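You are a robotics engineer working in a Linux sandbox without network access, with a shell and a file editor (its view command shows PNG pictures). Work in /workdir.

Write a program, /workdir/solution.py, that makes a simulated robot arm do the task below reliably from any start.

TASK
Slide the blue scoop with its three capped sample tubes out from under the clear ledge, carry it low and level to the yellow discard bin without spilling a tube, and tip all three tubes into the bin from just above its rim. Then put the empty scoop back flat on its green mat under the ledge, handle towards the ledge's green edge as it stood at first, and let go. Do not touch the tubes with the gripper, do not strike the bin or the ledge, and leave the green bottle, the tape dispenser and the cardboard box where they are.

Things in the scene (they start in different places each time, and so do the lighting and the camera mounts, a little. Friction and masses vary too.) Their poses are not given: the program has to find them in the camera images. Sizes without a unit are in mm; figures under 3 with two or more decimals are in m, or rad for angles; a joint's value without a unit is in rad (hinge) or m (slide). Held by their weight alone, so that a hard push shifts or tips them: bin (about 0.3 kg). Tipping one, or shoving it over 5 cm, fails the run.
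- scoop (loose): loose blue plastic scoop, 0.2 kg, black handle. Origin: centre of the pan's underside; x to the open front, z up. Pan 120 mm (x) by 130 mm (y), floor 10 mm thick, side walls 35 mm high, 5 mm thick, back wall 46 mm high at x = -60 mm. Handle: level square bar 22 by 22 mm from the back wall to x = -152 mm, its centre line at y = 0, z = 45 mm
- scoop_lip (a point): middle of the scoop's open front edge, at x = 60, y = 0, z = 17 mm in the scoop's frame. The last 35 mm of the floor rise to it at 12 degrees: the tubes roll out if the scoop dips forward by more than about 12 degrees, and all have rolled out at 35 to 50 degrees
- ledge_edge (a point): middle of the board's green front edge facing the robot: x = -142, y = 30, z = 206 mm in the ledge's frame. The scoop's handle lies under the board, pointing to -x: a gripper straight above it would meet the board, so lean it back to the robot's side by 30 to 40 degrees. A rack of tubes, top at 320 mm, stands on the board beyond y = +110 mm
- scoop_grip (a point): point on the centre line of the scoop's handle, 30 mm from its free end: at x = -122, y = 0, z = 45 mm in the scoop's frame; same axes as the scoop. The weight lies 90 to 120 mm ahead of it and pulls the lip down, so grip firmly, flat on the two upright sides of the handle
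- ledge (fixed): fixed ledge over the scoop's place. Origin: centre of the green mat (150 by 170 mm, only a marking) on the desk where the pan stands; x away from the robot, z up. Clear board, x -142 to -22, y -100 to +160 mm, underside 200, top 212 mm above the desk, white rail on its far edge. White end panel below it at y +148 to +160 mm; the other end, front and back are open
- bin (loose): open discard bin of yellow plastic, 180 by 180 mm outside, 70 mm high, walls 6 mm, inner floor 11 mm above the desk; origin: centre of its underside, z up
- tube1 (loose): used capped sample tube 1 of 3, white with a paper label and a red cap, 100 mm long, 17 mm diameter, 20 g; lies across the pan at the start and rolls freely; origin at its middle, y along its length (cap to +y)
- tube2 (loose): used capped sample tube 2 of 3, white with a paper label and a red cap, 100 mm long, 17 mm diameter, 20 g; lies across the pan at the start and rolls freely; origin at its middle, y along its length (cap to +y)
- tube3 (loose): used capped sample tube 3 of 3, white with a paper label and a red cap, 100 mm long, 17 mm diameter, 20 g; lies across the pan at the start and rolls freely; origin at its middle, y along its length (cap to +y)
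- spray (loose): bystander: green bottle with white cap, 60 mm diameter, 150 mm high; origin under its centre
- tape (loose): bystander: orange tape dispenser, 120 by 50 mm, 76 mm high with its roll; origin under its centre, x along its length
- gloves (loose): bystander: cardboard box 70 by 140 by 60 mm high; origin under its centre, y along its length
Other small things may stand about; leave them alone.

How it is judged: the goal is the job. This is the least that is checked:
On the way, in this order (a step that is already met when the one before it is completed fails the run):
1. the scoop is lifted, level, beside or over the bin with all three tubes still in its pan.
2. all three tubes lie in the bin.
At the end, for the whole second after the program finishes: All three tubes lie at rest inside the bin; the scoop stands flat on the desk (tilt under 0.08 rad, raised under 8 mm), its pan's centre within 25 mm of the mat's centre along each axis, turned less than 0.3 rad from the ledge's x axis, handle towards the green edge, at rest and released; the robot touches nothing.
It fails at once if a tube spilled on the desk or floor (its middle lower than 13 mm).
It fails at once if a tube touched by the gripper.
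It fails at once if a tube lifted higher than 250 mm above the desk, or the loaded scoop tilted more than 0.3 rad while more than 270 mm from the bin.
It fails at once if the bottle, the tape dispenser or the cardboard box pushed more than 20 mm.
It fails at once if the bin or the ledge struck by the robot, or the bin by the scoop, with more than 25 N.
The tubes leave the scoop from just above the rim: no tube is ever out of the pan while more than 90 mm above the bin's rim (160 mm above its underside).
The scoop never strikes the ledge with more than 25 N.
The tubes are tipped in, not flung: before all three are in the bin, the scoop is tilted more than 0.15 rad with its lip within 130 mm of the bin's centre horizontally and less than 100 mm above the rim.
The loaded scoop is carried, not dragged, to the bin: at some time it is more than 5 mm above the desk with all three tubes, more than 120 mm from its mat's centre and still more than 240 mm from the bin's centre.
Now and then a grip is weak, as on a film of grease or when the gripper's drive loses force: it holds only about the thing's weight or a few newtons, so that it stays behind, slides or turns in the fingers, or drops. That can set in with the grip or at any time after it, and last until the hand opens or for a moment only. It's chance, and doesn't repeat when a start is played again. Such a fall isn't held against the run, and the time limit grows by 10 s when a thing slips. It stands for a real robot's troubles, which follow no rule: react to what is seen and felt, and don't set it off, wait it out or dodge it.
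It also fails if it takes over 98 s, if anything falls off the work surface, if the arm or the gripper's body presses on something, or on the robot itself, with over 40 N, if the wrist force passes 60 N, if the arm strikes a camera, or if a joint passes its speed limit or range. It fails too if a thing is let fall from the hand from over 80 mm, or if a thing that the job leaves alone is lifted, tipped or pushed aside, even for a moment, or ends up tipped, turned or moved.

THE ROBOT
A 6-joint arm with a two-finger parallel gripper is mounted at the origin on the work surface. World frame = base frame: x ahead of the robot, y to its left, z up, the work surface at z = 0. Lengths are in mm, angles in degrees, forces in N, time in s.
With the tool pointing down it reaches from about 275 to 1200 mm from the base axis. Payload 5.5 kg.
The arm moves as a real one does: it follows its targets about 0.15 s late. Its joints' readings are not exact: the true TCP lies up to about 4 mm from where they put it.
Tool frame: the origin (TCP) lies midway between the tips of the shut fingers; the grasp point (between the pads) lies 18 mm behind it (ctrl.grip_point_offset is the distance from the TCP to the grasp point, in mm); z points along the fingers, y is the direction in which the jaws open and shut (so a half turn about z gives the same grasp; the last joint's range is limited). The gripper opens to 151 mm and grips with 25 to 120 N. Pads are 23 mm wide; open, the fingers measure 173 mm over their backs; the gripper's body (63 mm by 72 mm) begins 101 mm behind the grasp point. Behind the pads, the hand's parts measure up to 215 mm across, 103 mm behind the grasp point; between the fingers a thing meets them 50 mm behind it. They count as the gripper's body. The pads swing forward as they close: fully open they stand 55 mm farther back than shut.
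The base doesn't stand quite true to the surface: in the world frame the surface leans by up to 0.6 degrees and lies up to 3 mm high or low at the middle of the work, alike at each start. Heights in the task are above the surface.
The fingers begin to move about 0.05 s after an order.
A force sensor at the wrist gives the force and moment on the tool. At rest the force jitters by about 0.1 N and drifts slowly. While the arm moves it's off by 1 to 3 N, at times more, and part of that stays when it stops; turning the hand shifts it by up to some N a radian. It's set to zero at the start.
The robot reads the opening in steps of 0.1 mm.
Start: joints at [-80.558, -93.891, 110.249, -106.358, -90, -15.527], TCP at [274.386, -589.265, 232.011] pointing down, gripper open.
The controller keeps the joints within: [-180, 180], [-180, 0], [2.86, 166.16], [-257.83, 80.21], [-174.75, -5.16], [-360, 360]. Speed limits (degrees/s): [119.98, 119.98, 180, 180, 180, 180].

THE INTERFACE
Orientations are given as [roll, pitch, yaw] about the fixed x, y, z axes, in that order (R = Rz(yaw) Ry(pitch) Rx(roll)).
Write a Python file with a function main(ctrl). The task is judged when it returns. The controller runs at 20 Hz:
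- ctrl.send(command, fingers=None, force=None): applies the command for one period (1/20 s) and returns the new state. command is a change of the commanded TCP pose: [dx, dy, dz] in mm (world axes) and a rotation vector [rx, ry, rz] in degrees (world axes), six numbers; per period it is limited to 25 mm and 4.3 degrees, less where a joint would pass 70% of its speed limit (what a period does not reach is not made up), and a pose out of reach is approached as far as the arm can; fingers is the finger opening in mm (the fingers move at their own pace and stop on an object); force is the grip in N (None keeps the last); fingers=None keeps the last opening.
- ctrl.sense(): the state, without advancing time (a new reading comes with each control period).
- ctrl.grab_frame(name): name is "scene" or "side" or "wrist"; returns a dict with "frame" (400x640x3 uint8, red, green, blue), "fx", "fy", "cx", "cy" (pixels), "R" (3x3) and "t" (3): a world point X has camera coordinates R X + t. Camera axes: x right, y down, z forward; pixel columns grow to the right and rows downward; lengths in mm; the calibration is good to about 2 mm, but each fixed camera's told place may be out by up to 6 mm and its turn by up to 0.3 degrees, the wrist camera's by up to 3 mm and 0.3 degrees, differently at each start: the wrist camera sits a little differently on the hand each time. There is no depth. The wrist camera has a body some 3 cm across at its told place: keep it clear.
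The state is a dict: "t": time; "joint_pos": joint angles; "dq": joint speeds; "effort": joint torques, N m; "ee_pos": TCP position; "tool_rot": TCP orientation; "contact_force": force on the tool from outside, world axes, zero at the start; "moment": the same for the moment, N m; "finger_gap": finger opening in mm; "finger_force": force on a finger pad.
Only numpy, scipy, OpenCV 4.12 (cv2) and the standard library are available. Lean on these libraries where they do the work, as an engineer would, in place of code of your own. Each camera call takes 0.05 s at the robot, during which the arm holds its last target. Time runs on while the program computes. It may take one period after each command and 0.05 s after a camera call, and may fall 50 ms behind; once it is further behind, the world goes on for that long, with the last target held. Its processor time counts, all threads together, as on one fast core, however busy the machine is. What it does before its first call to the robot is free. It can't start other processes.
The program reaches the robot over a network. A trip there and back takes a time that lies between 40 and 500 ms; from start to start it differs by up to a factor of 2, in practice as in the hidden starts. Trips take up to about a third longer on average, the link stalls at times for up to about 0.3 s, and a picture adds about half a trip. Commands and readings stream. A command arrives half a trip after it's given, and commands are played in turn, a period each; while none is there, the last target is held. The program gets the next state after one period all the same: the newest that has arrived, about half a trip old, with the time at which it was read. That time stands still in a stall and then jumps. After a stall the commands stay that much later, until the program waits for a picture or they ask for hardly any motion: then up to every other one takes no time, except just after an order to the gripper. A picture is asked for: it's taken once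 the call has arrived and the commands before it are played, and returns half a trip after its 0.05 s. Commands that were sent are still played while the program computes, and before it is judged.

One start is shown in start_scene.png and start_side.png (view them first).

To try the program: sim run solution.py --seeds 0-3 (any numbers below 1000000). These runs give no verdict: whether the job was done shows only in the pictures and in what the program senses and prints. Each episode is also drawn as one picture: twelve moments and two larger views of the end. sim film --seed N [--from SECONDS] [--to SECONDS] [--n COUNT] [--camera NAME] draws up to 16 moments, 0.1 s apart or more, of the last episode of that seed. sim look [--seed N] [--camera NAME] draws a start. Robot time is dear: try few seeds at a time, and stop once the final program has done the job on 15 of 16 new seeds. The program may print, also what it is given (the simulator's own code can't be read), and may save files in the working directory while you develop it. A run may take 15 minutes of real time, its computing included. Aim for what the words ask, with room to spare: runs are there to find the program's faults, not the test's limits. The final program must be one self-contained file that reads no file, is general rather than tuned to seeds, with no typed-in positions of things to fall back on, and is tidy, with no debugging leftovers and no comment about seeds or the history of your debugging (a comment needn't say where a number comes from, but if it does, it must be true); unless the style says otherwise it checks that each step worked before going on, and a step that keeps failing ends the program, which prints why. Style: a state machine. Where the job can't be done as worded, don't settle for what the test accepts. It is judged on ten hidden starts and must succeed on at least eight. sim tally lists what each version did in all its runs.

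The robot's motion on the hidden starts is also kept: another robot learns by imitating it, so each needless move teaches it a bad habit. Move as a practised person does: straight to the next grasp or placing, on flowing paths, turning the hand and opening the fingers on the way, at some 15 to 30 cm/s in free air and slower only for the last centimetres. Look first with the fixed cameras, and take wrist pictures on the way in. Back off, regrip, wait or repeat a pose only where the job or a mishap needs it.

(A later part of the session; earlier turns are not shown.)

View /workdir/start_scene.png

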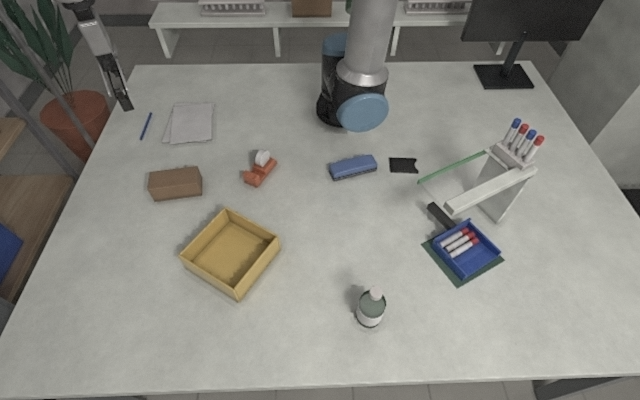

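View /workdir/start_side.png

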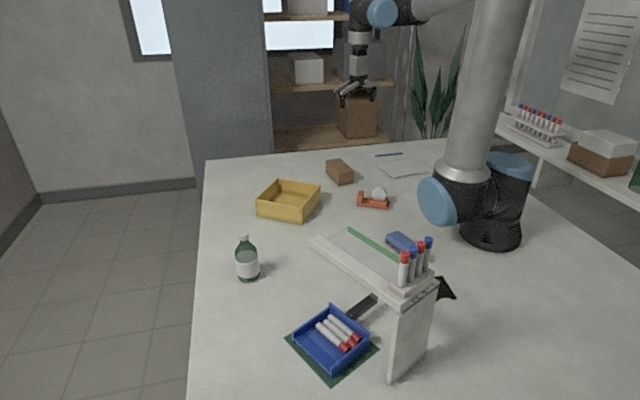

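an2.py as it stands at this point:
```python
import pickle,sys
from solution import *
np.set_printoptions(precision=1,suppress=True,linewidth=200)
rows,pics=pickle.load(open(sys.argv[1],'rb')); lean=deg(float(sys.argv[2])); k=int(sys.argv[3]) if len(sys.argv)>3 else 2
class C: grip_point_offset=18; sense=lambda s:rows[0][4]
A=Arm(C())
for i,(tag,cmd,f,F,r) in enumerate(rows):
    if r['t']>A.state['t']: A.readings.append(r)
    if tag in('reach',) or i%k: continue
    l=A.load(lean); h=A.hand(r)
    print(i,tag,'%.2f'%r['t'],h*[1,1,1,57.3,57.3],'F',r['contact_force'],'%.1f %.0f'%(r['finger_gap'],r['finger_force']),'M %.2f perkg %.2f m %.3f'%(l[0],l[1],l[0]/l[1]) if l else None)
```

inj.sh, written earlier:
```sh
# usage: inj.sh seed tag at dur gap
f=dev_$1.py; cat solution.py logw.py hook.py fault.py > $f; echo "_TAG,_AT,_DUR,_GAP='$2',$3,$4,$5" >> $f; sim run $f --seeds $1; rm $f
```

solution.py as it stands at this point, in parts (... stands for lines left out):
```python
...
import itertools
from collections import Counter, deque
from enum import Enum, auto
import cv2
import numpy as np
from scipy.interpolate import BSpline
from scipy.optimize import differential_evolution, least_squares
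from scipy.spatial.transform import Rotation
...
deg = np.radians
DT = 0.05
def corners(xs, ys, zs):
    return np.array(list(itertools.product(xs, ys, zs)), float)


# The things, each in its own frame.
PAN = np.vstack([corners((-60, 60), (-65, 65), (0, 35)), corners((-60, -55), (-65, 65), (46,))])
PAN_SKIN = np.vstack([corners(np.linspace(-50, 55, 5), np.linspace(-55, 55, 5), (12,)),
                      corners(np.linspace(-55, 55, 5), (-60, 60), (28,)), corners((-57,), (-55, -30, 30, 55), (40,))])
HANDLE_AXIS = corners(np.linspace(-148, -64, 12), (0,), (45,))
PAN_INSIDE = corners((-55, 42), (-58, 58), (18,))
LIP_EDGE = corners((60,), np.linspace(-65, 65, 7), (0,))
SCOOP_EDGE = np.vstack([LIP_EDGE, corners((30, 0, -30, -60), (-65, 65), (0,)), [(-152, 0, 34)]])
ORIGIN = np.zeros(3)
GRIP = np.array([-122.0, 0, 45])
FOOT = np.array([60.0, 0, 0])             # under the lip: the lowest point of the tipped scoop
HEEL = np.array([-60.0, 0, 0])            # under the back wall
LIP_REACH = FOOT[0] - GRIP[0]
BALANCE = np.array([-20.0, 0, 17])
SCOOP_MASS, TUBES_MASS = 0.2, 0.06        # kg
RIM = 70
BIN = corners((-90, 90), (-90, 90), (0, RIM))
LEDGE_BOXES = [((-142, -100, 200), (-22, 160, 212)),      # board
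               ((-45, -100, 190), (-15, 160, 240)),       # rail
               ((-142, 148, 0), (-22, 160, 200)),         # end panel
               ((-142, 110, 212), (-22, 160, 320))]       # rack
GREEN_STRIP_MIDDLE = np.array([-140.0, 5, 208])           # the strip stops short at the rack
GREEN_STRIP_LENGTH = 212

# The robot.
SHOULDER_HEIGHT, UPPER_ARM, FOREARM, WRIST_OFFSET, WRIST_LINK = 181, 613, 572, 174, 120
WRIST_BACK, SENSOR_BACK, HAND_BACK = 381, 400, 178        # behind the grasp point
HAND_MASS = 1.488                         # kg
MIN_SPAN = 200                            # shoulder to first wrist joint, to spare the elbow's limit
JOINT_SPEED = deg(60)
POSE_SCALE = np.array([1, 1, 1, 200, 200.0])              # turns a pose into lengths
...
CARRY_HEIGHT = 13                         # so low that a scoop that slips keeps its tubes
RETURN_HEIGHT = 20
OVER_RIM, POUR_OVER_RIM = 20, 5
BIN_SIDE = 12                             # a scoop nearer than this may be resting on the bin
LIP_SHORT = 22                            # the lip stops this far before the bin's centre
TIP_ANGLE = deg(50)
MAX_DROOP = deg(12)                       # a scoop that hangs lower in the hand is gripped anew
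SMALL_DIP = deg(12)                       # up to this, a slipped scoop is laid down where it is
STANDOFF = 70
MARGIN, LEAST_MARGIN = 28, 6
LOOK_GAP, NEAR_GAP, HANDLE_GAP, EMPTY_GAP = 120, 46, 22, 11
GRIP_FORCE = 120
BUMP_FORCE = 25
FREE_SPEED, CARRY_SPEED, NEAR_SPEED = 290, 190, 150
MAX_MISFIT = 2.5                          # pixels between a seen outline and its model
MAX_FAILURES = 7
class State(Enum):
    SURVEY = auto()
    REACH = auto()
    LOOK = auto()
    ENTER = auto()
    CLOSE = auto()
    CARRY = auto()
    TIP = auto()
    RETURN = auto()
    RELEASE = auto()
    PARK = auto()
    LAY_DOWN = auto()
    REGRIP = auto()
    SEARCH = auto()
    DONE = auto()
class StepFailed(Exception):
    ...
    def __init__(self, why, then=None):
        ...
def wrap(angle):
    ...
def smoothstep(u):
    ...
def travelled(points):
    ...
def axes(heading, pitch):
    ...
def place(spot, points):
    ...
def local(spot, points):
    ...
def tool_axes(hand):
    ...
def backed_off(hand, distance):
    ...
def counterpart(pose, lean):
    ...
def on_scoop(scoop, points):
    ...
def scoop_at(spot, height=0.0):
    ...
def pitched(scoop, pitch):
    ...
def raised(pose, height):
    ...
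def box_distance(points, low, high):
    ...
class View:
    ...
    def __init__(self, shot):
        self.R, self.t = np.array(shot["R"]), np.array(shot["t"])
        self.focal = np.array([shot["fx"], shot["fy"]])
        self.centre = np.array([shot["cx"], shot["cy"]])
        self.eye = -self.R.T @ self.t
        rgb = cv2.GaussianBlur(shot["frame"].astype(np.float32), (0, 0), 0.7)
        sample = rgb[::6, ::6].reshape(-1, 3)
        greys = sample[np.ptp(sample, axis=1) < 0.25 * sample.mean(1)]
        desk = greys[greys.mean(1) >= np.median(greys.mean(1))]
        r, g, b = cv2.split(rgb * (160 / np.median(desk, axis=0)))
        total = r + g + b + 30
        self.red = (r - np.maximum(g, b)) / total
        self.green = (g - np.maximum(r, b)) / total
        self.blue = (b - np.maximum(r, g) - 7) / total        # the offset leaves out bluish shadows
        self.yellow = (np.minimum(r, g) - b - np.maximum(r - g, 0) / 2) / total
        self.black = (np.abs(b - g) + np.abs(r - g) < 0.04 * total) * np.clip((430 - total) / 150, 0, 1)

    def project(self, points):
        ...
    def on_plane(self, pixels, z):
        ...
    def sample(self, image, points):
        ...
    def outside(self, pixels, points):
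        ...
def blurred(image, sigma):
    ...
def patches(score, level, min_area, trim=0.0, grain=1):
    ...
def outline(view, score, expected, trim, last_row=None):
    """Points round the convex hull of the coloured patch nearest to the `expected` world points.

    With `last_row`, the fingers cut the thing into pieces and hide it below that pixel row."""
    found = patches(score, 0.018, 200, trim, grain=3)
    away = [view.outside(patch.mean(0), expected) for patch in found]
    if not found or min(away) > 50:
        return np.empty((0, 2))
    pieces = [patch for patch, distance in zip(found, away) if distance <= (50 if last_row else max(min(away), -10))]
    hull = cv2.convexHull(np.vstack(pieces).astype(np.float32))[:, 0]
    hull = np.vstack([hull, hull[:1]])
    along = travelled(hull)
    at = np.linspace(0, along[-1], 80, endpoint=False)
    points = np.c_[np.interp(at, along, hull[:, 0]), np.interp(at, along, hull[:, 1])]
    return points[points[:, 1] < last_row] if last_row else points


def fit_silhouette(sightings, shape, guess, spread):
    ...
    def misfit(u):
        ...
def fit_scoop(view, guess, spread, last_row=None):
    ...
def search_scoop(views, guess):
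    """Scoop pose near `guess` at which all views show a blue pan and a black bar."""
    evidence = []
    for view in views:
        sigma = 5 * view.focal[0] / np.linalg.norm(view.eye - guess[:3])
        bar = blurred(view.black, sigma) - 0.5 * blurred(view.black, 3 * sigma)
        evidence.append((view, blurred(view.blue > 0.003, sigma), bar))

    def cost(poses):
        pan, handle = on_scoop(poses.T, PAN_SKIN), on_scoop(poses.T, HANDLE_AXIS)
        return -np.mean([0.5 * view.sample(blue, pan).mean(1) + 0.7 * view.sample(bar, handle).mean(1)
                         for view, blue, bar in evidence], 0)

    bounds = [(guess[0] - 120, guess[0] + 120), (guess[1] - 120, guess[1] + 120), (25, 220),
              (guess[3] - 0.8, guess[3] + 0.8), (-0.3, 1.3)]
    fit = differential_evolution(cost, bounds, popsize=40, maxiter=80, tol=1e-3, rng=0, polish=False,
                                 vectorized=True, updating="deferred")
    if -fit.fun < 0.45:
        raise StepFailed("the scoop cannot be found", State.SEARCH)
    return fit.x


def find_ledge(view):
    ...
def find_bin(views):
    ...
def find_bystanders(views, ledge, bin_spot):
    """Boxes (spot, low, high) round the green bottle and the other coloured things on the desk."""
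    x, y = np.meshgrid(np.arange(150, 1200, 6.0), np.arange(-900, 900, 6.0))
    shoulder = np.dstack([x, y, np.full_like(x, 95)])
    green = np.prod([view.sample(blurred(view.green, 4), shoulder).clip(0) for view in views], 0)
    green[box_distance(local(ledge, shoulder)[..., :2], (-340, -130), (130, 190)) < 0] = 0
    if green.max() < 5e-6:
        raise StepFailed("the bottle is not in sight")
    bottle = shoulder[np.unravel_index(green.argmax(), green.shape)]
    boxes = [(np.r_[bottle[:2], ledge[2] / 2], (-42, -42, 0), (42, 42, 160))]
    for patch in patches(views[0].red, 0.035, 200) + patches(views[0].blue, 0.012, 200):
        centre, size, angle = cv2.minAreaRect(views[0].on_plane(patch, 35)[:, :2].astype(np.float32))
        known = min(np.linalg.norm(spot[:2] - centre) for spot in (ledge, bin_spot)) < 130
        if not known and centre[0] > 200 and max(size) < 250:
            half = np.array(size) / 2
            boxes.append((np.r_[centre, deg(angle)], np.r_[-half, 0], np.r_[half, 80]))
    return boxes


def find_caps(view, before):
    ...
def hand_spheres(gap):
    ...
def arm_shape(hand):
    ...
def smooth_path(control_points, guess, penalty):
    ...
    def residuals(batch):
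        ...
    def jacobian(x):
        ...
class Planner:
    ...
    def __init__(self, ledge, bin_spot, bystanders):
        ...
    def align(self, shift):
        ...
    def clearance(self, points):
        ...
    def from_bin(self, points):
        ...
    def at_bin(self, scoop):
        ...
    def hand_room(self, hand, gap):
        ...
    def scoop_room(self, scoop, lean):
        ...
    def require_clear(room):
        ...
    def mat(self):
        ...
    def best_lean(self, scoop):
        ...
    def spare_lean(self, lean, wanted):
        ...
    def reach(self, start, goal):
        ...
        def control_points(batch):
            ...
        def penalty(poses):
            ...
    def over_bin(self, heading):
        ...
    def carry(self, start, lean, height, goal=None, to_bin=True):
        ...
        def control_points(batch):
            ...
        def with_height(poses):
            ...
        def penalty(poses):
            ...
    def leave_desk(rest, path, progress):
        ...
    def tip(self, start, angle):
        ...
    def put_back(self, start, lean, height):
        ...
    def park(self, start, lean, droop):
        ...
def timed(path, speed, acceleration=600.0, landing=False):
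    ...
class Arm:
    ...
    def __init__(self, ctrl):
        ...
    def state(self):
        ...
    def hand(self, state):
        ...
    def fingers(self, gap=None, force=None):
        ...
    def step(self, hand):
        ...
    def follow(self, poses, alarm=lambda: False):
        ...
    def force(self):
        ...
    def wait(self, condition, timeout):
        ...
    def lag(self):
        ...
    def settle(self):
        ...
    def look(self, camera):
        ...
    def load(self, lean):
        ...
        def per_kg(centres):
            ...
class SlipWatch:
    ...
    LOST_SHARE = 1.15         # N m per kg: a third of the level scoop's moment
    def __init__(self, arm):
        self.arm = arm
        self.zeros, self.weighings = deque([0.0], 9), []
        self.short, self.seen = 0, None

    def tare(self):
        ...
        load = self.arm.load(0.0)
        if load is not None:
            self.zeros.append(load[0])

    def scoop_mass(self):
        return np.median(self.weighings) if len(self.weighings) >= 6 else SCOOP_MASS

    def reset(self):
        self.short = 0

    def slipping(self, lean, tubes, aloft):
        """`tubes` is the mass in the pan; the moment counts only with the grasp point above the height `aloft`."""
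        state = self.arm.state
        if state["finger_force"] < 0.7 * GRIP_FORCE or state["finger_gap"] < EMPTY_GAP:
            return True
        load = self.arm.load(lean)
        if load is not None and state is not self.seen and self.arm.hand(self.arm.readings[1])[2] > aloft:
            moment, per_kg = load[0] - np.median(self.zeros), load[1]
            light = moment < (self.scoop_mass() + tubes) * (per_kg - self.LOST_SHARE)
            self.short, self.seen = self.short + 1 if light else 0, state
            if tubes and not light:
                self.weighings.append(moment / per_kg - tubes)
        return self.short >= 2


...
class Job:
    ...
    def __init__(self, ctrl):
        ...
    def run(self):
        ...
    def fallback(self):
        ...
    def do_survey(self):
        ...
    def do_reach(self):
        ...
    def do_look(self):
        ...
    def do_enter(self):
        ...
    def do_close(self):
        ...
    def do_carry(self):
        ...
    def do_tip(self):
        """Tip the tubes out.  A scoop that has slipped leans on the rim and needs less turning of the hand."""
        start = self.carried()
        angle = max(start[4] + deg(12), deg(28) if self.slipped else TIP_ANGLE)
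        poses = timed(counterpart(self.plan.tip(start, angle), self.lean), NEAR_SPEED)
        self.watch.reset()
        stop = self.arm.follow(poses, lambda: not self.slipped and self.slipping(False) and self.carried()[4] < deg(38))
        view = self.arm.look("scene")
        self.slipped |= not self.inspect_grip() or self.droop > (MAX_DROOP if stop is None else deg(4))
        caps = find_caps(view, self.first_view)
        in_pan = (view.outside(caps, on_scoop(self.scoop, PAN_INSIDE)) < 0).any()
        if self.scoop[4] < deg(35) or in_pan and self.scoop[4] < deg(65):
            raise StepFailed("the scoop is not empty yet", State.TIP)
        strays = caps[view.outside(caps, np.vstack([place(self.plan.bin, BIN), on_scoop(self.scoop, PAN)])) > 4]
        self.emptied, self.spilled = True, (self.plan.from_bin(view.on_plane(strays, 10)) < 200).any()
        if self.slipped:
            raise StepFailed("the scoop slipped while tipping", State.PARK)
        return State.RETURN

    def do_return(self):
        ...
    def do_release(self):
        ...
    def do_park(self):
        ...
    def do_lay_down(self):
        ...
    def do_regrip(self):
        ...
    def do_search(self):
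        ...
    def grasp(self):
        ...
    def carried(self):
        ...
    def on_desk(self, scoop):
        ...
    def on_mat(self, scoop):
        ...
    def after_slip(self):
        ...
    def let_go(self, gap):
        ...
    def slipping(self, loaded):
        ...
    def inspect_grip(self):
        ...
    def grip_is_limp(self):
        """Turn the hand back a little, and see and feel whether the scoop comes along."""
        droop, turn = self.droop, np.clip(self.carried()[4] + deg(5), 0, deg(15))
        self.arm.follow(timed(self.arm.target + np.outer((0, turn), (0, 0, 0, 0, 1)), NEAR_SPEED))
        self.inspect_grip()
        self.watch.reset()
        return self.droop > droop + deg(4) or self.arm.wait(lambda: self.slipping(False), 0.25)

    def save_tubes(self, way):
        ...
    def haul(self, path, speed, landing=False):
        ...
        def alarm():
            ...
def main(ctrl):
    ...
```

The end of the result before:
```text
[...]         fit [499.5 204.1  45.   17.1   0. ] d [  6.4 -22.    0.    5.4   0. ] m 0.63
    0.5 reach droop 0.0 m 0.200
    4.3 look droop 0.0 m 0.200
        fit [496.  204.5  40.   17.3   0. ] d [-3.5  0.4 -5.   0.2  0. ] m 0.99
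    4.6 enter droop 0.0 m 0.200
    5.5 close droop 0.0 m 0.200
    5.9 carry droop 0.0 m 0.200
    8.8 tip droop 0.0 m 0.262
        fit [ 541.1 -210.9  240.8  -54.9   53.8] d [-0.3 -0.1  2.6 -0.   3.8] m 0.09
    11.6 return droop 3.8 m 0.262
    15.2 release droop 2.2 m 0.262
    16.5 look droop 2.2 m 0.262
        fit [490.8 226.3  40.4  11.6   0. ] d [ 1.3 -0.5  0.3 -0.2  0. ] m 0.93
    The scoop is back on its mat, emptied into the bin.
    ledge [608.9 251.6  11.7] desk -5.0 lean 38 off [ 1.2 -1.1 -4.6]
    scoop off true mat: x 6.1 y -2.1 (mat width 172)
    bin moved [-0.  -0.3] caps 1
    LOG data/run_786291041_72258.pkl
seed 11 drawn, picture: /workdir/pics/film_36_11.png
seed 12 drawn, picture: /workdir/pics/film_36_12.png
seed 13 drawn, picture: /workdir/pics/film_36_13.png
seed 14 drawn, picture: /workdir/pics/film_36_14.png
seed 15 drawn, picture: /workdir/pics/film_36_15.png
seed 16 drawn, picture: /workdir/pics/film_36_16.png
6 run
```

```bash
cd /workdir; python3 an2.py data/run_766308870_120694.pkl 35 1 | awk '($3>10.7 && $3<12)' | cut -c1-140
cat > t11.py <<'E'
import pickle,glob
from solution import *
np.set_printoptions(precision=2,suppress=True,linewidth=220)
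for fn,m in (('768018457_98127',.249),('766308870_120694',.161),('766616325_73131',.207),('765755914_72773',.244),('785994207_50114',.167),('786291041_72258',.262),('968814068_104549',.233),('973230005_92562',.251),('662169741_68152',.21)):
    rows,pics=pickle.load(open(f'data/run_{fn}.pkl','rb'))
    class C: grip_point_offset=18; sense=lambda s:rows[0][4]
    A=Arm(C()); res={}; z=[]; lean=A.hand(pics[2][2])[4]
    for tag,cmd,f,F,r in rows:
        if r['t']<=A.state['t']: continue
        A.readings.append(r); l=A.load(lean)
        if not l: continue
        if tag=='enter': z.append(l[0])
        if tag in('carry','tip','return') and A.hand(r)[2]>(48 if tag=='carry' else 54): res.setdefault(tag,[]).append(((l[0]-np.median(z[-9:]))/(m+.06*(tag=='carry'))-l[1]))
    print(fn,{k:[round(float(min(max(v[i:i+n]) for i in range(len(v)-n+1))),2) for n in (1,2,3,4)] for k,v in res.items()})
E
python3 t11.py
```

View /workdir/pics/film_36_12.png

```text
189 tip 10.73 [ 541.3 -151.2  132.9  -54.3   33.3] F [ 0.2  0.6 -3. ] 18.0 121 M 0.69 perkg 3.22 m 0.214
190 tip 10.78 [ 541.8 -151.9  135.   -54.3   32.5] F [ 0.6  1.  -3.3] 18.0 121 M 0.70 perkg 3.22 m 0.219
191 tip 10.84 [ 543.  -153.3  139.5  -54.3   30.9] F [ 1.   0.4 -3. ] 18.0 121 M 0.70 perkg 3.17 m 0.221
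192 tip 10.89 [ 544.1 -154.7  143.5  -54.3   29.5] F [ 0.5  1.  -2.3] 18.0 121 M 0.65 perkg 3.05 m 0.214
193 tip 10.94 [ 545.2 -156.2  147.8  -54.3   28. ] F [ 0.4  1.1 -2.3] 18.0 121 M 0.65 perkg 2.92 m 0.221
194 tip 10.98 [ 546.3 -157.5  151.5  -54.3   26.7] F [ 1.6  0.9 -1.3] 18.0 121 M 0.61 perkg 2.81 m 0.216
195 tip 11.03 [ 547.5 -159.2  155.8  -54.3   25.1] F [ 1.2  0.7 -1.9] 18.0 121 M 0.60 perkg 2.70 m 0.222
196 tip 11.07 [ 548.6 -160.7  159.4  -54.3   23.8] F [ 1.7  1.4 -2.2] 18.0 121 M 0.58 perkg 2.60 m 0.222
197 tip 11.13 [ 550.2 -162.9  164.4  -54.3   21.9] F [ 1.4  0.5 -1.8] 18.0 121 M 0.56 perkg 2.52 m 0.221
198 tip 11.18 [ 551.6 -164.9  168.7  -54.3   20.3] F [ 1.2 -0.1 -2.8] 18.0 121 M 0.53 perkg 2.38 m 0.225
199 tip 11.24 [ 553.3 -167.4  173.5  -54.3   18.4] F [ 0.9  0.4 -1.6] 18.0 121 M 0.53 perkg 2.26 m 0.236
200 tip 11.28 [ 554.6 -169.3  177.   -54.3   17. ] F [ 0.4  0.9 -2. ] 18.0 121 M 0.49 perkg 2.13 m 0.229
201 tip 11.33 [ 556.2 -171.5  181.   -54.3   15.4] F [ 0.4  1.2 -2.1] 18.0 121 M 0.48 perkg 2.01 m 0.240
202 tip 11.39 [ 558.2 -174.4  185.6  -54.3   13.5] F [ 0.8  1.3 -1.5] 18.0 122 M 0.40 perkg 1.91 m 0.211
203 tip 11.44 [ 560.  -176.9  189.4  -54.3   11.9] F [ 0.6  0.3 -1.2] 18.0 123 M -0.07 perkg 1.75 m -0.040
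204 tip 11.49 [ 561.9 -179.5  193.2  -54.3   10.3] F [ 0.1  0.5 -1.7] 17.8 123 M -0.02 perkg 1.64 m -0.010
205 tip 11.94 [ 576.9 -200.8  216.9  -54.4   -1.1] F [ 1.3  0.5 -1.2] 17.8 123 None
768018457_98127 {'carry': [-0.25, -0.05, -0.02, -0.02], 'tip': [-1.88, -0.47, -0.17, 0.12], 'return': [-0.3, -0.04, -0.04, -0.03]}
766308870_120694 {'carry': [-0.2, -0.07, -0.06, -0.04], 'tip': [-2.06, -1.6, 0.73, 1.13], 'return': [-0.14, -0.03, 0.05, 0.11]}
766616325_73131 {'carry': [-0.1, -0.05, -0.01, -0.01], 'tip': [-1.51, -0.32, -0.32, 0.12], 'return': [-0.4, -0.05, -0.03, -0.01]}
765755914_72773 {'carry': [-0.28, -0.07, -0.01, 0.01], 'tip': [-0.72, -0.05, -0.05, -0.0], 'return': [-0.44, -0.29, -0.22, -0.2]}
785994207_50114 {'carry': [-0.14, -0.04, -0.04, 0.0], 'tip': [-1.2, 0.12, 0.36, 0.36], 'return': [-0.08, 0.03, 0.1, 0.12]}
786291041_72258 {'carry': [-0.37, -0.24, -0.05, -0.05], 'tip': [-1.85, -0.19, -0.06, 0.52], 'return': [-0.34, -0.23, -0.21, -0.21]}
968814068_104549 {'carry': [0.03, 0.2, 0.22, 0.23], 'tip': [-0.17, 0.2, 0.21, 0.21], 'return': [-0.01, 0.05, 0.07, 0.12]}
973230005_92562 {'carry': [-0.04, 0.06, 0.06, 0.06], 'tip': [-0.24, 0.02, 0.07, 0.07], 'return': [-0.19, -0.08, -0.03, -0.03]}
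662169741_68152 {'carry': [-0.3, -0.07, 0.01, 0.01], 'tip': [-0.46, -0.44, -0.19, 0.78], 'return': [-3.95, -3.08, -2.79, -2.79]}
```

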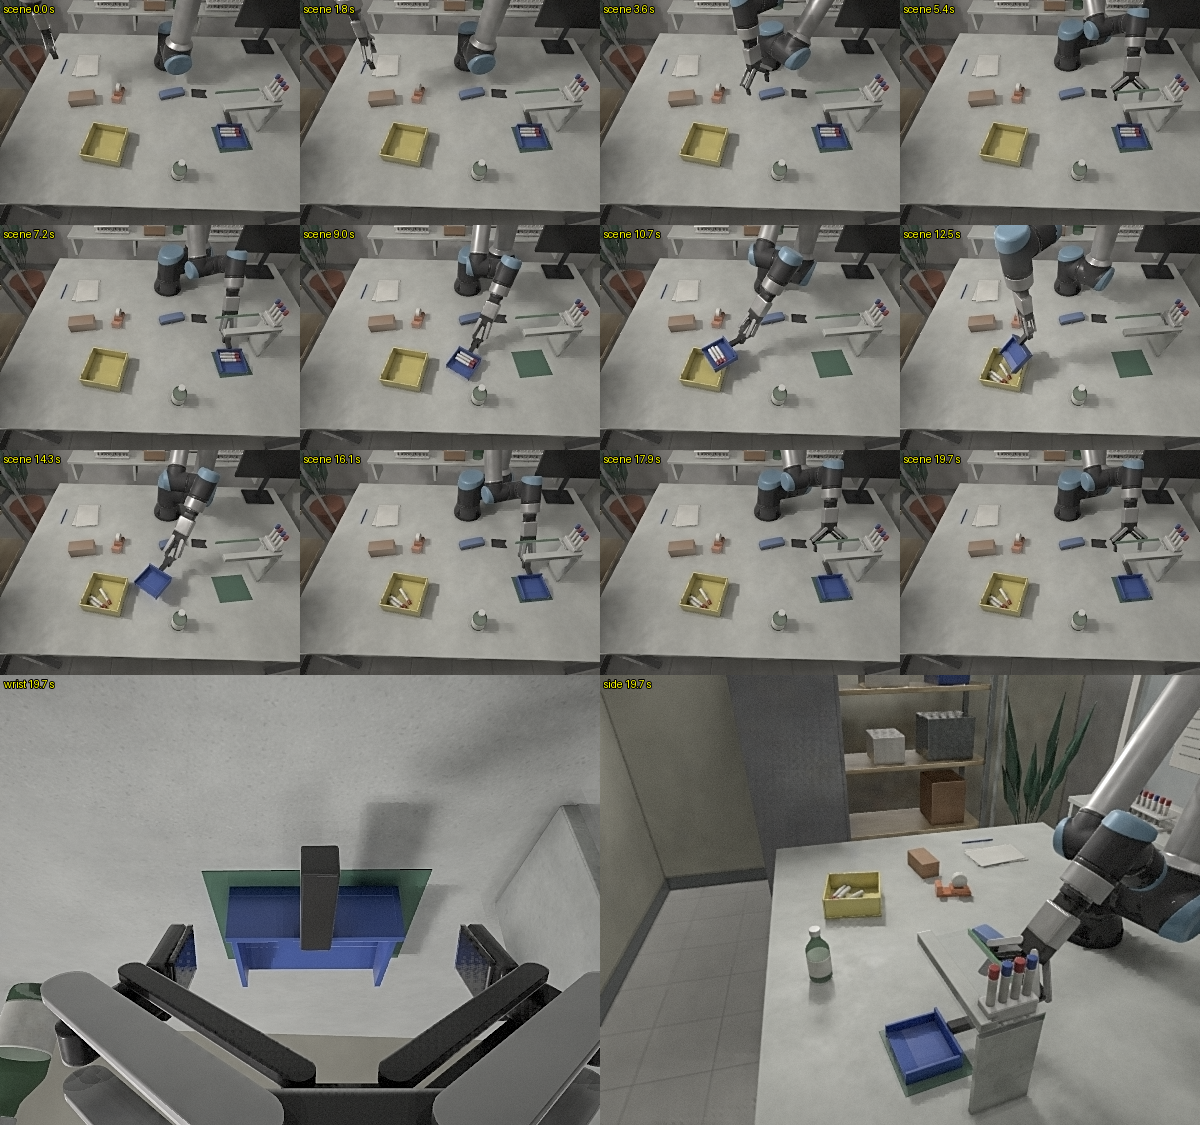

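```bash
cd /workdir; python3 - <<'E'
s=open('solution.py').read()
def rep(a,b):
    global s
    assert s.count(a)==1,a
    s=s.replace(a,b)
rep("np.maximum(r, g) - 7) / total","np.maximum(r, g) - 3) / total")
rep("patches(score, 0.018, 200","patches(score, 0.022, 200")
rep("view.blue > 0.003,","view.blue > 0.012,")
rep("patches(views[0].blue, 0.012, 200)","patches(views[0].blue, 0.02, 200)")
rep("np.array([-140.0, 5, 208])","np.array([-137.0, 5, 208])")
rep('''    def reset(self):
        self.short = 0
''','''    def reset(self, patience=2):
        """Start watching; a slip is `patience` light readings in a row."""
        self.short, self.patience = 0, patience
''')
rep("self.short, self.seen = 0, None","self.short, self.patience, self.seen = 0, 2, None")
rep("return self.short >= 2","return self.short >= self.patience")
rep('''        self.watch.reset()
        stop =''','''        self.watch.reset(patience=4)                  # rolling tubes jolt the reading
        stop =''')
rep("if self.scoop[4] < deg(35) or in_pan","if self.scoop[4] < deg(38 if self.slipped else 47) or in_pan")
rep("angle = max(start[4] + deg(12), deg(28) if","angle = max(start[4] + deg(12), deg(30) if")
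open('solution.py','w').write(s)
E
bash inj.sh 17 carry 22 999 21.9; bash inj.sh 18 tip 36 8 30;  bash inj.sh 19 tip 14 999 21.9; bash inj.sh 20 carry 48 999 21.9
```

```text
seed 17: ran (27.79 s, 0.35 s of it while the program computed)
  peaks (forces smoothed over 0.04 s; joint_speed as a share of its limit): {'wrist_N': 13.77, 'joint_speed': 0.47}
  printed:
    0.0 survey droop 0.0 m 0.200
        fit [503.  182.8  45.   14.4   0. ] d [-0.3 -8.5  0.   2.6  0. ] m 0.45
    0.5 reach droop 0.0 m 0.200
    4.2 look droop 0.0 m 0.200
        fit [495.4 184.7  38.2  14.7   0. ] d [-7.6  1.9 -6.8  0.3  0. ] m 0.72
    4.5 enter droop 0.0 m 0.200
    5.4 close droop 0.0 m 0.200
    5.9 carry droop 0.0 m 0.200
        fit [495.7 183.9  42.2  14.3   0.7] d [ 0.1 -0.1 -0.  -0.1  0.7] m 0.27
    CARRY: the scoop slipped in the fingers.
    6.7 lay_down droop 0.7 m 0.200
    7.0 regrip droop 0.7 m 0.200
    7.7 close droop 0.7 m 0.200
    8.2 carry droop 0.0 m 0.200
        fit [495.8 183.7  39.3  14.2  -0.8] d [ 0.6 -0.1 -0.2 -0.1 -0.8] m 0.41
    CARRY: the scoop slipped in the fingers.
    8.8 lay_down droop 0.0 m 0.200
    9.1 regrip droop 0.0 m 0.200
    9.7 close droop 0.0 m 0.200
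    10.2 carry droop 0.0 m 0.200
      FAULT on 11.3083
        fit [507.3  -3.2  42.1 -24.1   1.4] d [ 0.  -0.4 -0.  -0.2  1.4] m 0.32
    CARRY: the scoop slipped in the fingers.
    12.5 lay_down droop 1.4 m 0.190
    12.8 regrip droop 1.4 m 0.190
    13.5 close droop 1.4 m 0.190
    14.0 carry droop 0.0 m 0.190
        fit [506.   -4.3  42.1 -24.4   1.3] d [-0.2 -0.8 -0.  -0.2  1.3] m 0.21
    CARRY: the scoop slipped in the fingers.
    14.7 lay_down droop 1.3 m 0.190
    15.1 regrip droop 1.3 m 0.190
    15.7 close droop 1.3 m 0.190
    16.2 carry droop 0.0 m 0.190
    18.1 tip droop 0.0 m 0.192
        fit [ 569.4 -265.6  236.4  -51.9   50.3] d [-0.4 -0.3  0.  -0.1  0.3] m 0.15
    20.6 return droop 0.3 m 0.192
    24.3 release droop 0.3 m 0.192
    25.6 look droop 0.3 m 0.192
        fit [499.4 193.4  37.8  11.8   0. ] d [ 3.8 -0.5 -0.4  0.1  0. ] m 1.07
    The scoop is back on its mat, emptied into the bin.
    ledge [615.  218.7  11.7] desk -6.8 lean 35 off [ 3.6 -1.  -7.2]
    scoop off true mat: x 0.5 y -1.0 (mat width 172)
    bin moved [ 0.2 -0.2] caps 2
    LOG data/run_856913044_57130.pkl
seed 17 drawn, picture: /workdir/pics/film_37_17.png
1 run
seed 18: ran (33.17 s, 0.79 s of it while the program computed)
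  peaks (forces smoothed over 0.04 s; joint_speed as a share of its limit): {'wrist_N': 25.29, 'joint_speed': 0.5}
  printed:
    0.0 survey droop 0.0 m 0.200
        fit [489.4 277.6  45.    5.8   0. ] d [10.   1.5  0.   0.5  0. ] m 0.60
    0.5 reach droop 0.0 m 0.200
    4.7 look droop 0.0 m 0.200
        fit [485.9 276.3  40.8   6.2   0. ] d [-3.5 -1.3 -4.2  0.4  0. ] m 0.93
    5.1 enter droop 0.0 m 0.200
    6.0 close droop 0.0 m 0.200
    6.4 carry droop 0.0 m 0.200
    9.6 tip droop 0.0 m 0.257
      FAULT on 11.3417
        fit [ 577.7 -186.8  239.1  -65.    47.7] d [  0.   -0.    0.  -11.9  -2.3] m 4.12
    TIP: the scoop slipped while tipping.
    12.1 park droop 0.0 m 0.257
        fit [ 577.7 -186.7  239.1  -62.3   47.5] d [ 0.  -0.   0.  -9.2 -2.5] m 4.19
    PARK: the scoop has dropped.
    13.7 release droop 0.0 m 0.257
    15.2 search droop 0.0 m 0.257
        search [ 520.2 -238.    76.8  -22.8    5.2]
    16.1 reach droop 0.0 m 0.257
    17.6 look droop 0.0 m 0.257
        search [ 521.4 -234.8   78.7  -22.8    5.4]
    17.9 enter droop 0.0 m 0.257
    18.9 close droop 0.0 m 0.257
    19.4 park droop 0.0 m 0.257
        fit [ 519.8 -234.3   83.8  -22.8    5.3] d [0. 0. 0. 0. 0.] m inf
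        fit [ 519.3 -233.2   82.6  -22.4   -5.9] d [ 0.2  0.4 -0.   0.4 -0.9] m 1.20
        fit [456.7   7.1  48.7 -70.6   1.1] d [-2.7 -3.6 -0.3  2.2  1.1] m 0.26
    25.5 lay_down droop 1.1 m 0.257
    25.9 regrip droop 1.1 m 0.257
    26.7 close droop 1.1 m 0.257
    27.2 return droop 0.0 m 0.257
    29.6 release droop 0.0 m 0.257
    30.9 look droop 0.0 m 0.257
        fit [481.3 275.7  41.    5.5   0. ] d [5.5 0.  0.3 0.1 0. ] m 0.68
    The scoop is back on its mat, emptied into the bin.
    ledge [597.2 287.1   5.3] desk -4.2 lean 31 off [ 5.5 -0.3 -4. ]
    scoop off true mat: x 7.8 y 0.1 (mat width 172)
    bin moved [-1.3  1.4] caps 1
    LOG data/run_898426614_91939.pkl
seed 18 drawn, picture: /workdir/pics/film_38_18.png
1 run
seed 19: ran (26.04 s, 0.37 s of it while the program computed)
  peaks (forces smoothed over 0.04 s; joint_speed as a share of its limit): {'wrist_N': 6.44, 'joint_speed': 0.5}
  printed:
    0.0 survey droop 0.0 m 0.200
        fit [465.5 307.9  45.    5.3   0. ] d [-1.7  4.4  0.   0.4  0. ] m 0.54
    0.5 reach droop 0.0 m 0.200
    4.8 look droop 0.0 m 0.200
        fit [473.9 305.9  37.9   4.9   0. ] d [ 8.4 -2.1 -7.1 -0.4  0. ] m 0.92
    5.3 enter droop 0.0 m 0.200
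    6.2 close droop 0.0 m 0.200
    6.7 carry droop 0.0 m 0.200
    10.0 tip droop 0.0 m 0.246
      FAULT on 10.6667
        fit [ 554.7 -185.   241.1  -55.7   63.8] d [-1.7 -0.6  5.1 -0.1 13.8] m 0.21
    TIP: the scoop slipped while tipping.
    12.6 park droop 13.8 m 0.246
        fit [ 554.7 -185.1  240.9  -55.7   63.9] d [-1.6 -0.7  4.8 -0.1 13.9] m 0.22
        fit [ 555.1 -185.1  236.4  -55.8   63.7] d [-1.1 -0.8  0.4 -0.2 28.7] m 0.64
        fit [447.2  16.8  45.6 -75.9   2.5] d [-1.  -2.  -0.3 -0.3  2.5] m 0.70
    18.9 lay_down droop 2.5 m 0.246
    19.2 regrip droop 2.5 m 0.246
    19.9 close droop 2.5 m 0.246
    20.4 return droop 0.0 m 0.246
    22.6 release droop 0.0 m 0.246
    23.8 look droop 0.0 m 0.246
        fit [480.8 299.5  38.    5.2   0. ] d [ 5.1 -1.1  0.1  0.3  0. ] m 1.05
    The scoop is back on its mat, emptied into the bin.
    ledge [597.3 311.    4.9] desk -7.1 lean 35 off [ 5.  -0.9 -7. ]
    scoop off true mat: x 5.7 y 0.2 (mat width 174)
    bin moved [-0.1  2.8] caps 1
    LOG data/run_927381801_74356.pkl
seed 19 drawn, picture: /workdir/pics/film_39_19.png
1 run
seed 20: ran (19.11 s, 1.29 s of it while the program computed)
  peaks (forces smoothed over 0.04 s; joint_speed as a share of its limit): {'wrist_N': 5.94, 'joint_speed': 0.43}
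  printed:
    0.0 survey droop 0.0 m 0.200
        fit [482.6 190.8  45.   23.    0. ] d [ 10.9 -22.2   0.    7.7   0. ] m 0.38
    0.4 reach droop 0.0 m 0.200
    4.2 look droop 0.0 m 0.200
        fit [476.  196.2  39.3  23.5   0. ] d [-6.6  5.4 -5.7  0.5  0. ] m 0.68
    4.6 enter droop 0.0 m 0.200
    5.4 close droop 0.0 m 0.200
    5.9 carry droop 0.0 m 0.200
      FAULT on 8.3917
        fit [ 467.3 -121.8  129.5  -49.9   35.5] d [-1.4  0.3  0.4  1.  35.4] m 1.73
    CARRY: the scoop slipped in the fingers.
    9.8 park droop 35.4 m 0.232
        fit [ 467.2 -121.9  129.4  -49.9   35.4] d [-1.4  0.3  0.4  1.  35.4] m 1.74
        fit [ 473.1 -128.9  133.3  -50.4   41.9] d [ 4.5 -6.7  4.3  0.5 46.9] m 1.48
    PARK: there is no room to put the scoop down.
    11.1 park droop 46.9 m 0.232
        fit [ 473.3 -129.1  133.5  -50.3   42. ] d [ 4.7 -6.9  4.5  0.6 47. ] m 1.50
        fit [ 473.3 -129.2  133.5  -50.3   42.1] d [ 4.7 -6.9  4.5  0.6 47.1] m 1.53
    PARK: there is no room to put the scoop down.
    12.2 park droop 47.1 m 0.232
        fit [ 473.1 -128.9  133.4  -50.3   41.8] d [ 4.5 -6.7  4.3  0.6 46.8] m 1.52
        fit [ 473.1 -129.   133.4  -50.3   41.9] d [ 4.5 -6.7  4.4  0.6 46.8] m 1.50
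    PARK: there is no room to put the scoop down.
    13.3 park droop 46.8 m 0.232
        fit [ 473.1 -128.9  133.4  -50.3   41.8] d [ 4.5 -6.7  4.4  0.6 46.8] m 1.52
        fit [ 473.4 -129.3  133.6  -50.3   42.2] d [ 4.8 -7.1  4.6  0.6 47.2] m 1.54
    PARK: there is no room to put the scoop down.
    14.4 park droop 47.2 m 0.232
        fit [ 473.1 -129.   133.4  -50.3   41.9] d [ 4.5 -6.8  4.4  0.6 46.9] m 1.53
        fit [ 473.2 -129.1  133.5  -50.3   42. ] d [ 4.6 -6.8  4.4  0.6 47. ] m 1.52
    PARK: there is no room to put the scoop down.
    15.5 park droop 47.0 m 0.232
        fit [ 473.1 -129.   133.4  -50.2   41.9] d [ 4.5 -6.8  4.4  0.7 46.9] m 1.50
        fit [ 473.2 -129.   133.4  -50.3   41.9] d [ 4.6 -6.8  4.4  0.6 46.9] m 1.51
    PARK: there is no room to put the scoop down.
    16.5 park droop 46.9 m 0.232
        fit [ 473.3 -129.2  133.5  -50.2   42.1] d [ 4.7 -7.   4.5  0.7 47.1] m 1.54
        fit [ 473.2 -129.1  133.5  -50.3   42. ] d [ 4.6 -6.8  4.4  0.6 47. ] m 1.51
    Giving up: PARK failed 7 times, last because there is no room to put the scoop down.
    ledge [582.3 251.6  15.3] desk -5.7 lean 35 off [-180.9 -393.5   18.4]
    hook need at least one array to concatenate
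    LOG data/run_949982222_45573.pkl
seed 20 drawn, picture: /workdir/pics/film_40_20.png
1 run
```

```bash
cd /workdir; python3 an2.py data/run_856913044_57130.pkl 35 1 | awk '($3>5.8 && $3<6.5)||($3>7.6 && $3<8.7)||($3>13.8&&$3<14.5)' | cut -c1-140; sim film --seed 20 --from 8.3 --to 9.8 --n 12;  sim film --seed 18 --from 11.3 --to 25 --n 16
```

View /workdir/pics/film_40_20.png

View /workdir/pics/film_38_18.png

```text
97 close 5.82 [495.2 184.7  38.3  14.7  35. ] F [ 0.7 -1.   4.6] 19.7 70 M 0.03 perkg 3.28 m 0.008
98 close 5.86 [495.6 184.7  38.6  14.7  35. ] F [ 0.3 -0.4  5.9] 18.0 121 M -0.71 perkg 3.35 m -0.211
99 carry 5.92 [495.7 184.7  38.6  14.7  35. ] F [-0.  -0.8  5.7] 18.0 121 M -0.68 perkg 3.16 m -0.216
100 carry 5.92 [495.7 184.7  38.6  14.7  35. ] F [-0.  -0.8  5.7] 18.0 121 M -0.68 perkg 3.16 m -0.216
101 carry 5.92 [495.7 184.7  38.6  14.7  35. ] F [-0.  -0.8  5.7] 18.0 121 M -0.68 perkg 3.16 m -0.216
102 carry 6.12 [495.5 184.7  38.3  14.7  35. ] F [ 2.1 -0.3  1.4] 20.9 38 None
103 carry 6.15 [495.5 184.7  38.3  14.7  35. ] F [ 2.  -0.3  1.5] 20.9 35 None
104 carry 6.20 [495.5 184.7  38.3  14.7  35. ] F [ 2.  -0.4  1.3] 20.9 35 M -0.20 perkg 3.22 m -0.061
105 carry 6.27 [495.5 184.7  38.4  14.7  35. ] F [ 1.9 -0.4  1.2] 20.9 35 M -0.20 perkg 3.25 m -0.063
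106 carry 6.32 [495.4 184.7  38.7  14.7  35. ] F [ 1.5 -0.3 -0.5] 20.9 34 M -0.16 perkg 3.28 m -0.048
107 carry 6.36 [495.2 184.7  39.3  14.7  35. ] F [ 1.8 -0.4 -0.7] 20.9 34 M 0.28 perkg 3.28 m 0.086
108 carry 6.42 [495.3 184.4  41.   14.6  35. ] F [ 2.1 -1.  -0. ] 20.9 34 M 0.28 perkg 3.35 m 0.083
126 regrip 7.63 [495.1 183.8  38.2  14.5  35. ] F [ 1.7 -1.1  0.9] 46.0 0 M 0.03 perkg 3.25 m 0.010
127 regrip 7.67 [495.1 183.8  38.2  14.5  35. ] F [ 2. -1.  1.] 46.0 0 M 0.02 perkg 3.25 m 0.007
128 close 7.70 [495.1 183.8  38.2  14.5  35. ] F [ 1.6 -1.   0.8] 46.0 0 M 0.03 perkg 3.25 m 0.008
129 close 7.75 [495.1 183.8  38.2  14.5  35. ] F [ 1.5 -1.2  1.2] 46.0 0 M 0.03 perkg 3.25 m 0.009
130 close 7.83 [495.1 183.8  38.2  14.4  35. ] F [ 1.7 -1.   0.8] 46.0 0 M 0.03 perkg 3.25 m 0.010
131 close 7.87 [495.2 183.8  38.2  14.4  35. ] F [ 1.4 -1.1  0.9] 46.0 0 M 0.03 perkg 3.25 m 0.009
132 close 7.93 [495.2 183.8  38.2  14.4  35. ] F [ 1.8 -0.9  1. ] 42.2 0 M 0.04 perkg 3.25 m 0.011
133 close 7.97 [495.2 183.8  38.2  14.3  35. ] F [ 1.5 -0.9  0.9] 35.6 0 M 0.03 perkg 3.24 m 0.009
134 close 8.02 [495.2 183.8  38.2  14.3  35. ] F [ 1.7 -1.1  0.8] 29.1 0 M 0.02 perkg 3.27 m 0.007
135 close 8.06 [495.2 183.8  38.2  14.3  35. ] F [ 1.6 -1.1  1.1] 22.3 0 M 0.03 perkg 3.25 m 0.009
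136 close 8.13 [495.4 183.8  38.5  14.3  35. ] F [ 0.3 -1.   5.3] 18.0 121 M 0.01 perkg 3.30 m 0.004
137 close 8.18 [495.5 183.8  38.5  14.3  35. ] F [ 0.6 -0.8  5. ] 18.0 121 M -0.59 perkg 3.21 m -0.184
138 carry 8.30 [495.4 183.8  38.4  14.3  35. ] F [ 2.2 -0.7  2.6] 18.0 121 M -0.59 perkg 3.24 m -0.182
139 carry 8.34 [495.4 183.8  38.4  14.3  35. ] F [ 1.5 -0.8  1.4] 20.4 51 M -0.49 perkg 3.25 m -0.150
140 carry 8.40 [495.2 183.8  38.2  14.3  35. ] F [ 2.1 -1.1  0.7] 21.8 9 M -0.09 perkg 3.23 m -0.028
141 carry 8.45 [495.2 183.8  38.2  14.3  35. ] F [ 1.7 -1.   0.7] 21.8 6 M 0.05 perkg 3.29 m 0.016
235 close 13.81 [506.4  -2.7  38.2 -24.   35. ] F [ 1.3 -2.3  0.7] 37.1 0 M 0.04 perkg 3.26 m 0.012
236 close 13.86 [506.4  -2.8  38.2 -24.1  35. ] F [ 1.4 -2.2  0.7] 29.1 0 M 0.04 perkg 3.27 m 0.014
237 close 13.91 [506.3  -2.7  38.2 -24.1  35. ] F [ 1.9 -2.8  1.6] 21.3 20 M 0.05 perkg 3.23 m 0.017
238 close 13.93 [506.3  -2.7  38.2 -24.1  35. ] F [ 0.9 -2.5  4.3] 19.7 70 M -0.53 perkg 3.33 m -0.159
239 close 13.97 [506.6  -2.9  38.5 -24.1  35. ] F [-0.  -1.5  5. ] 18.0 121 M -0.75 perkg 3.35 m -0.223
240 carry 14.05 [506.6  -2.9  38.5 -24.1  35. ] F [ 0.  -1.6  4.7] 18.0 121 M -0.58 perkg 3.17 m -0.182
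241 carry 14.10 [506.6  -2.9  38.5 -24.1  35. ] F [ 0.2 -1.5  5. ] 18.0 121 M -0.58 perkg 3.26 m -0.178
242 carry 14.15 [506.6  -2.8  38.4 -24.1  35. ] F [ 1.9 -1.9  2. ] 18.0 121 M -0.57 perkg 3.22 m -0.176
243 carry 14.21 [506.5  -2.8  38.3 -24.1  35. ] F [ 1.1 -2.   0.3] 21.2 26 M -0.50 perkg 3.25 m -0.154
244 carry 14.26 [506.3  -2.8  38.2 -24.1  35. ] F [ 1.  -2.2  0.3] 21.8 9 M 0.13 perkg 3.25 m 0.039
245 carry 14.29 [506.3  -2.8  38.2 -24.1  35. ] F [ 1.  -1.9  0.1] 21.8 8 M 0.05 perkg 3.27 m 0.015
246 carry 14.34 [506.2  -2.8  38.5 -24.1  35. ] F [ 1.3 -2.1 -0.2] 21.8 8 M 0.06 perkg 3.31 m 0.019
247 carry 14.38 [506.2  -2.8  39.2 -24.1  35. ] F [ 1.3 -1.6  0.1] 21.8 7 M 0.12 perkg 3.33 m 0.037
248 carry 14.45 [506.2  -3.   40.8 -24.1  35. ] F [ 1.3 -1.4  0.4] 21.8 7 M 0.16 perkg 3.30 m 0.048
picture: /workdir/pics/part_2_20.png
picture: /workdir/pics/part_3_18.png
```

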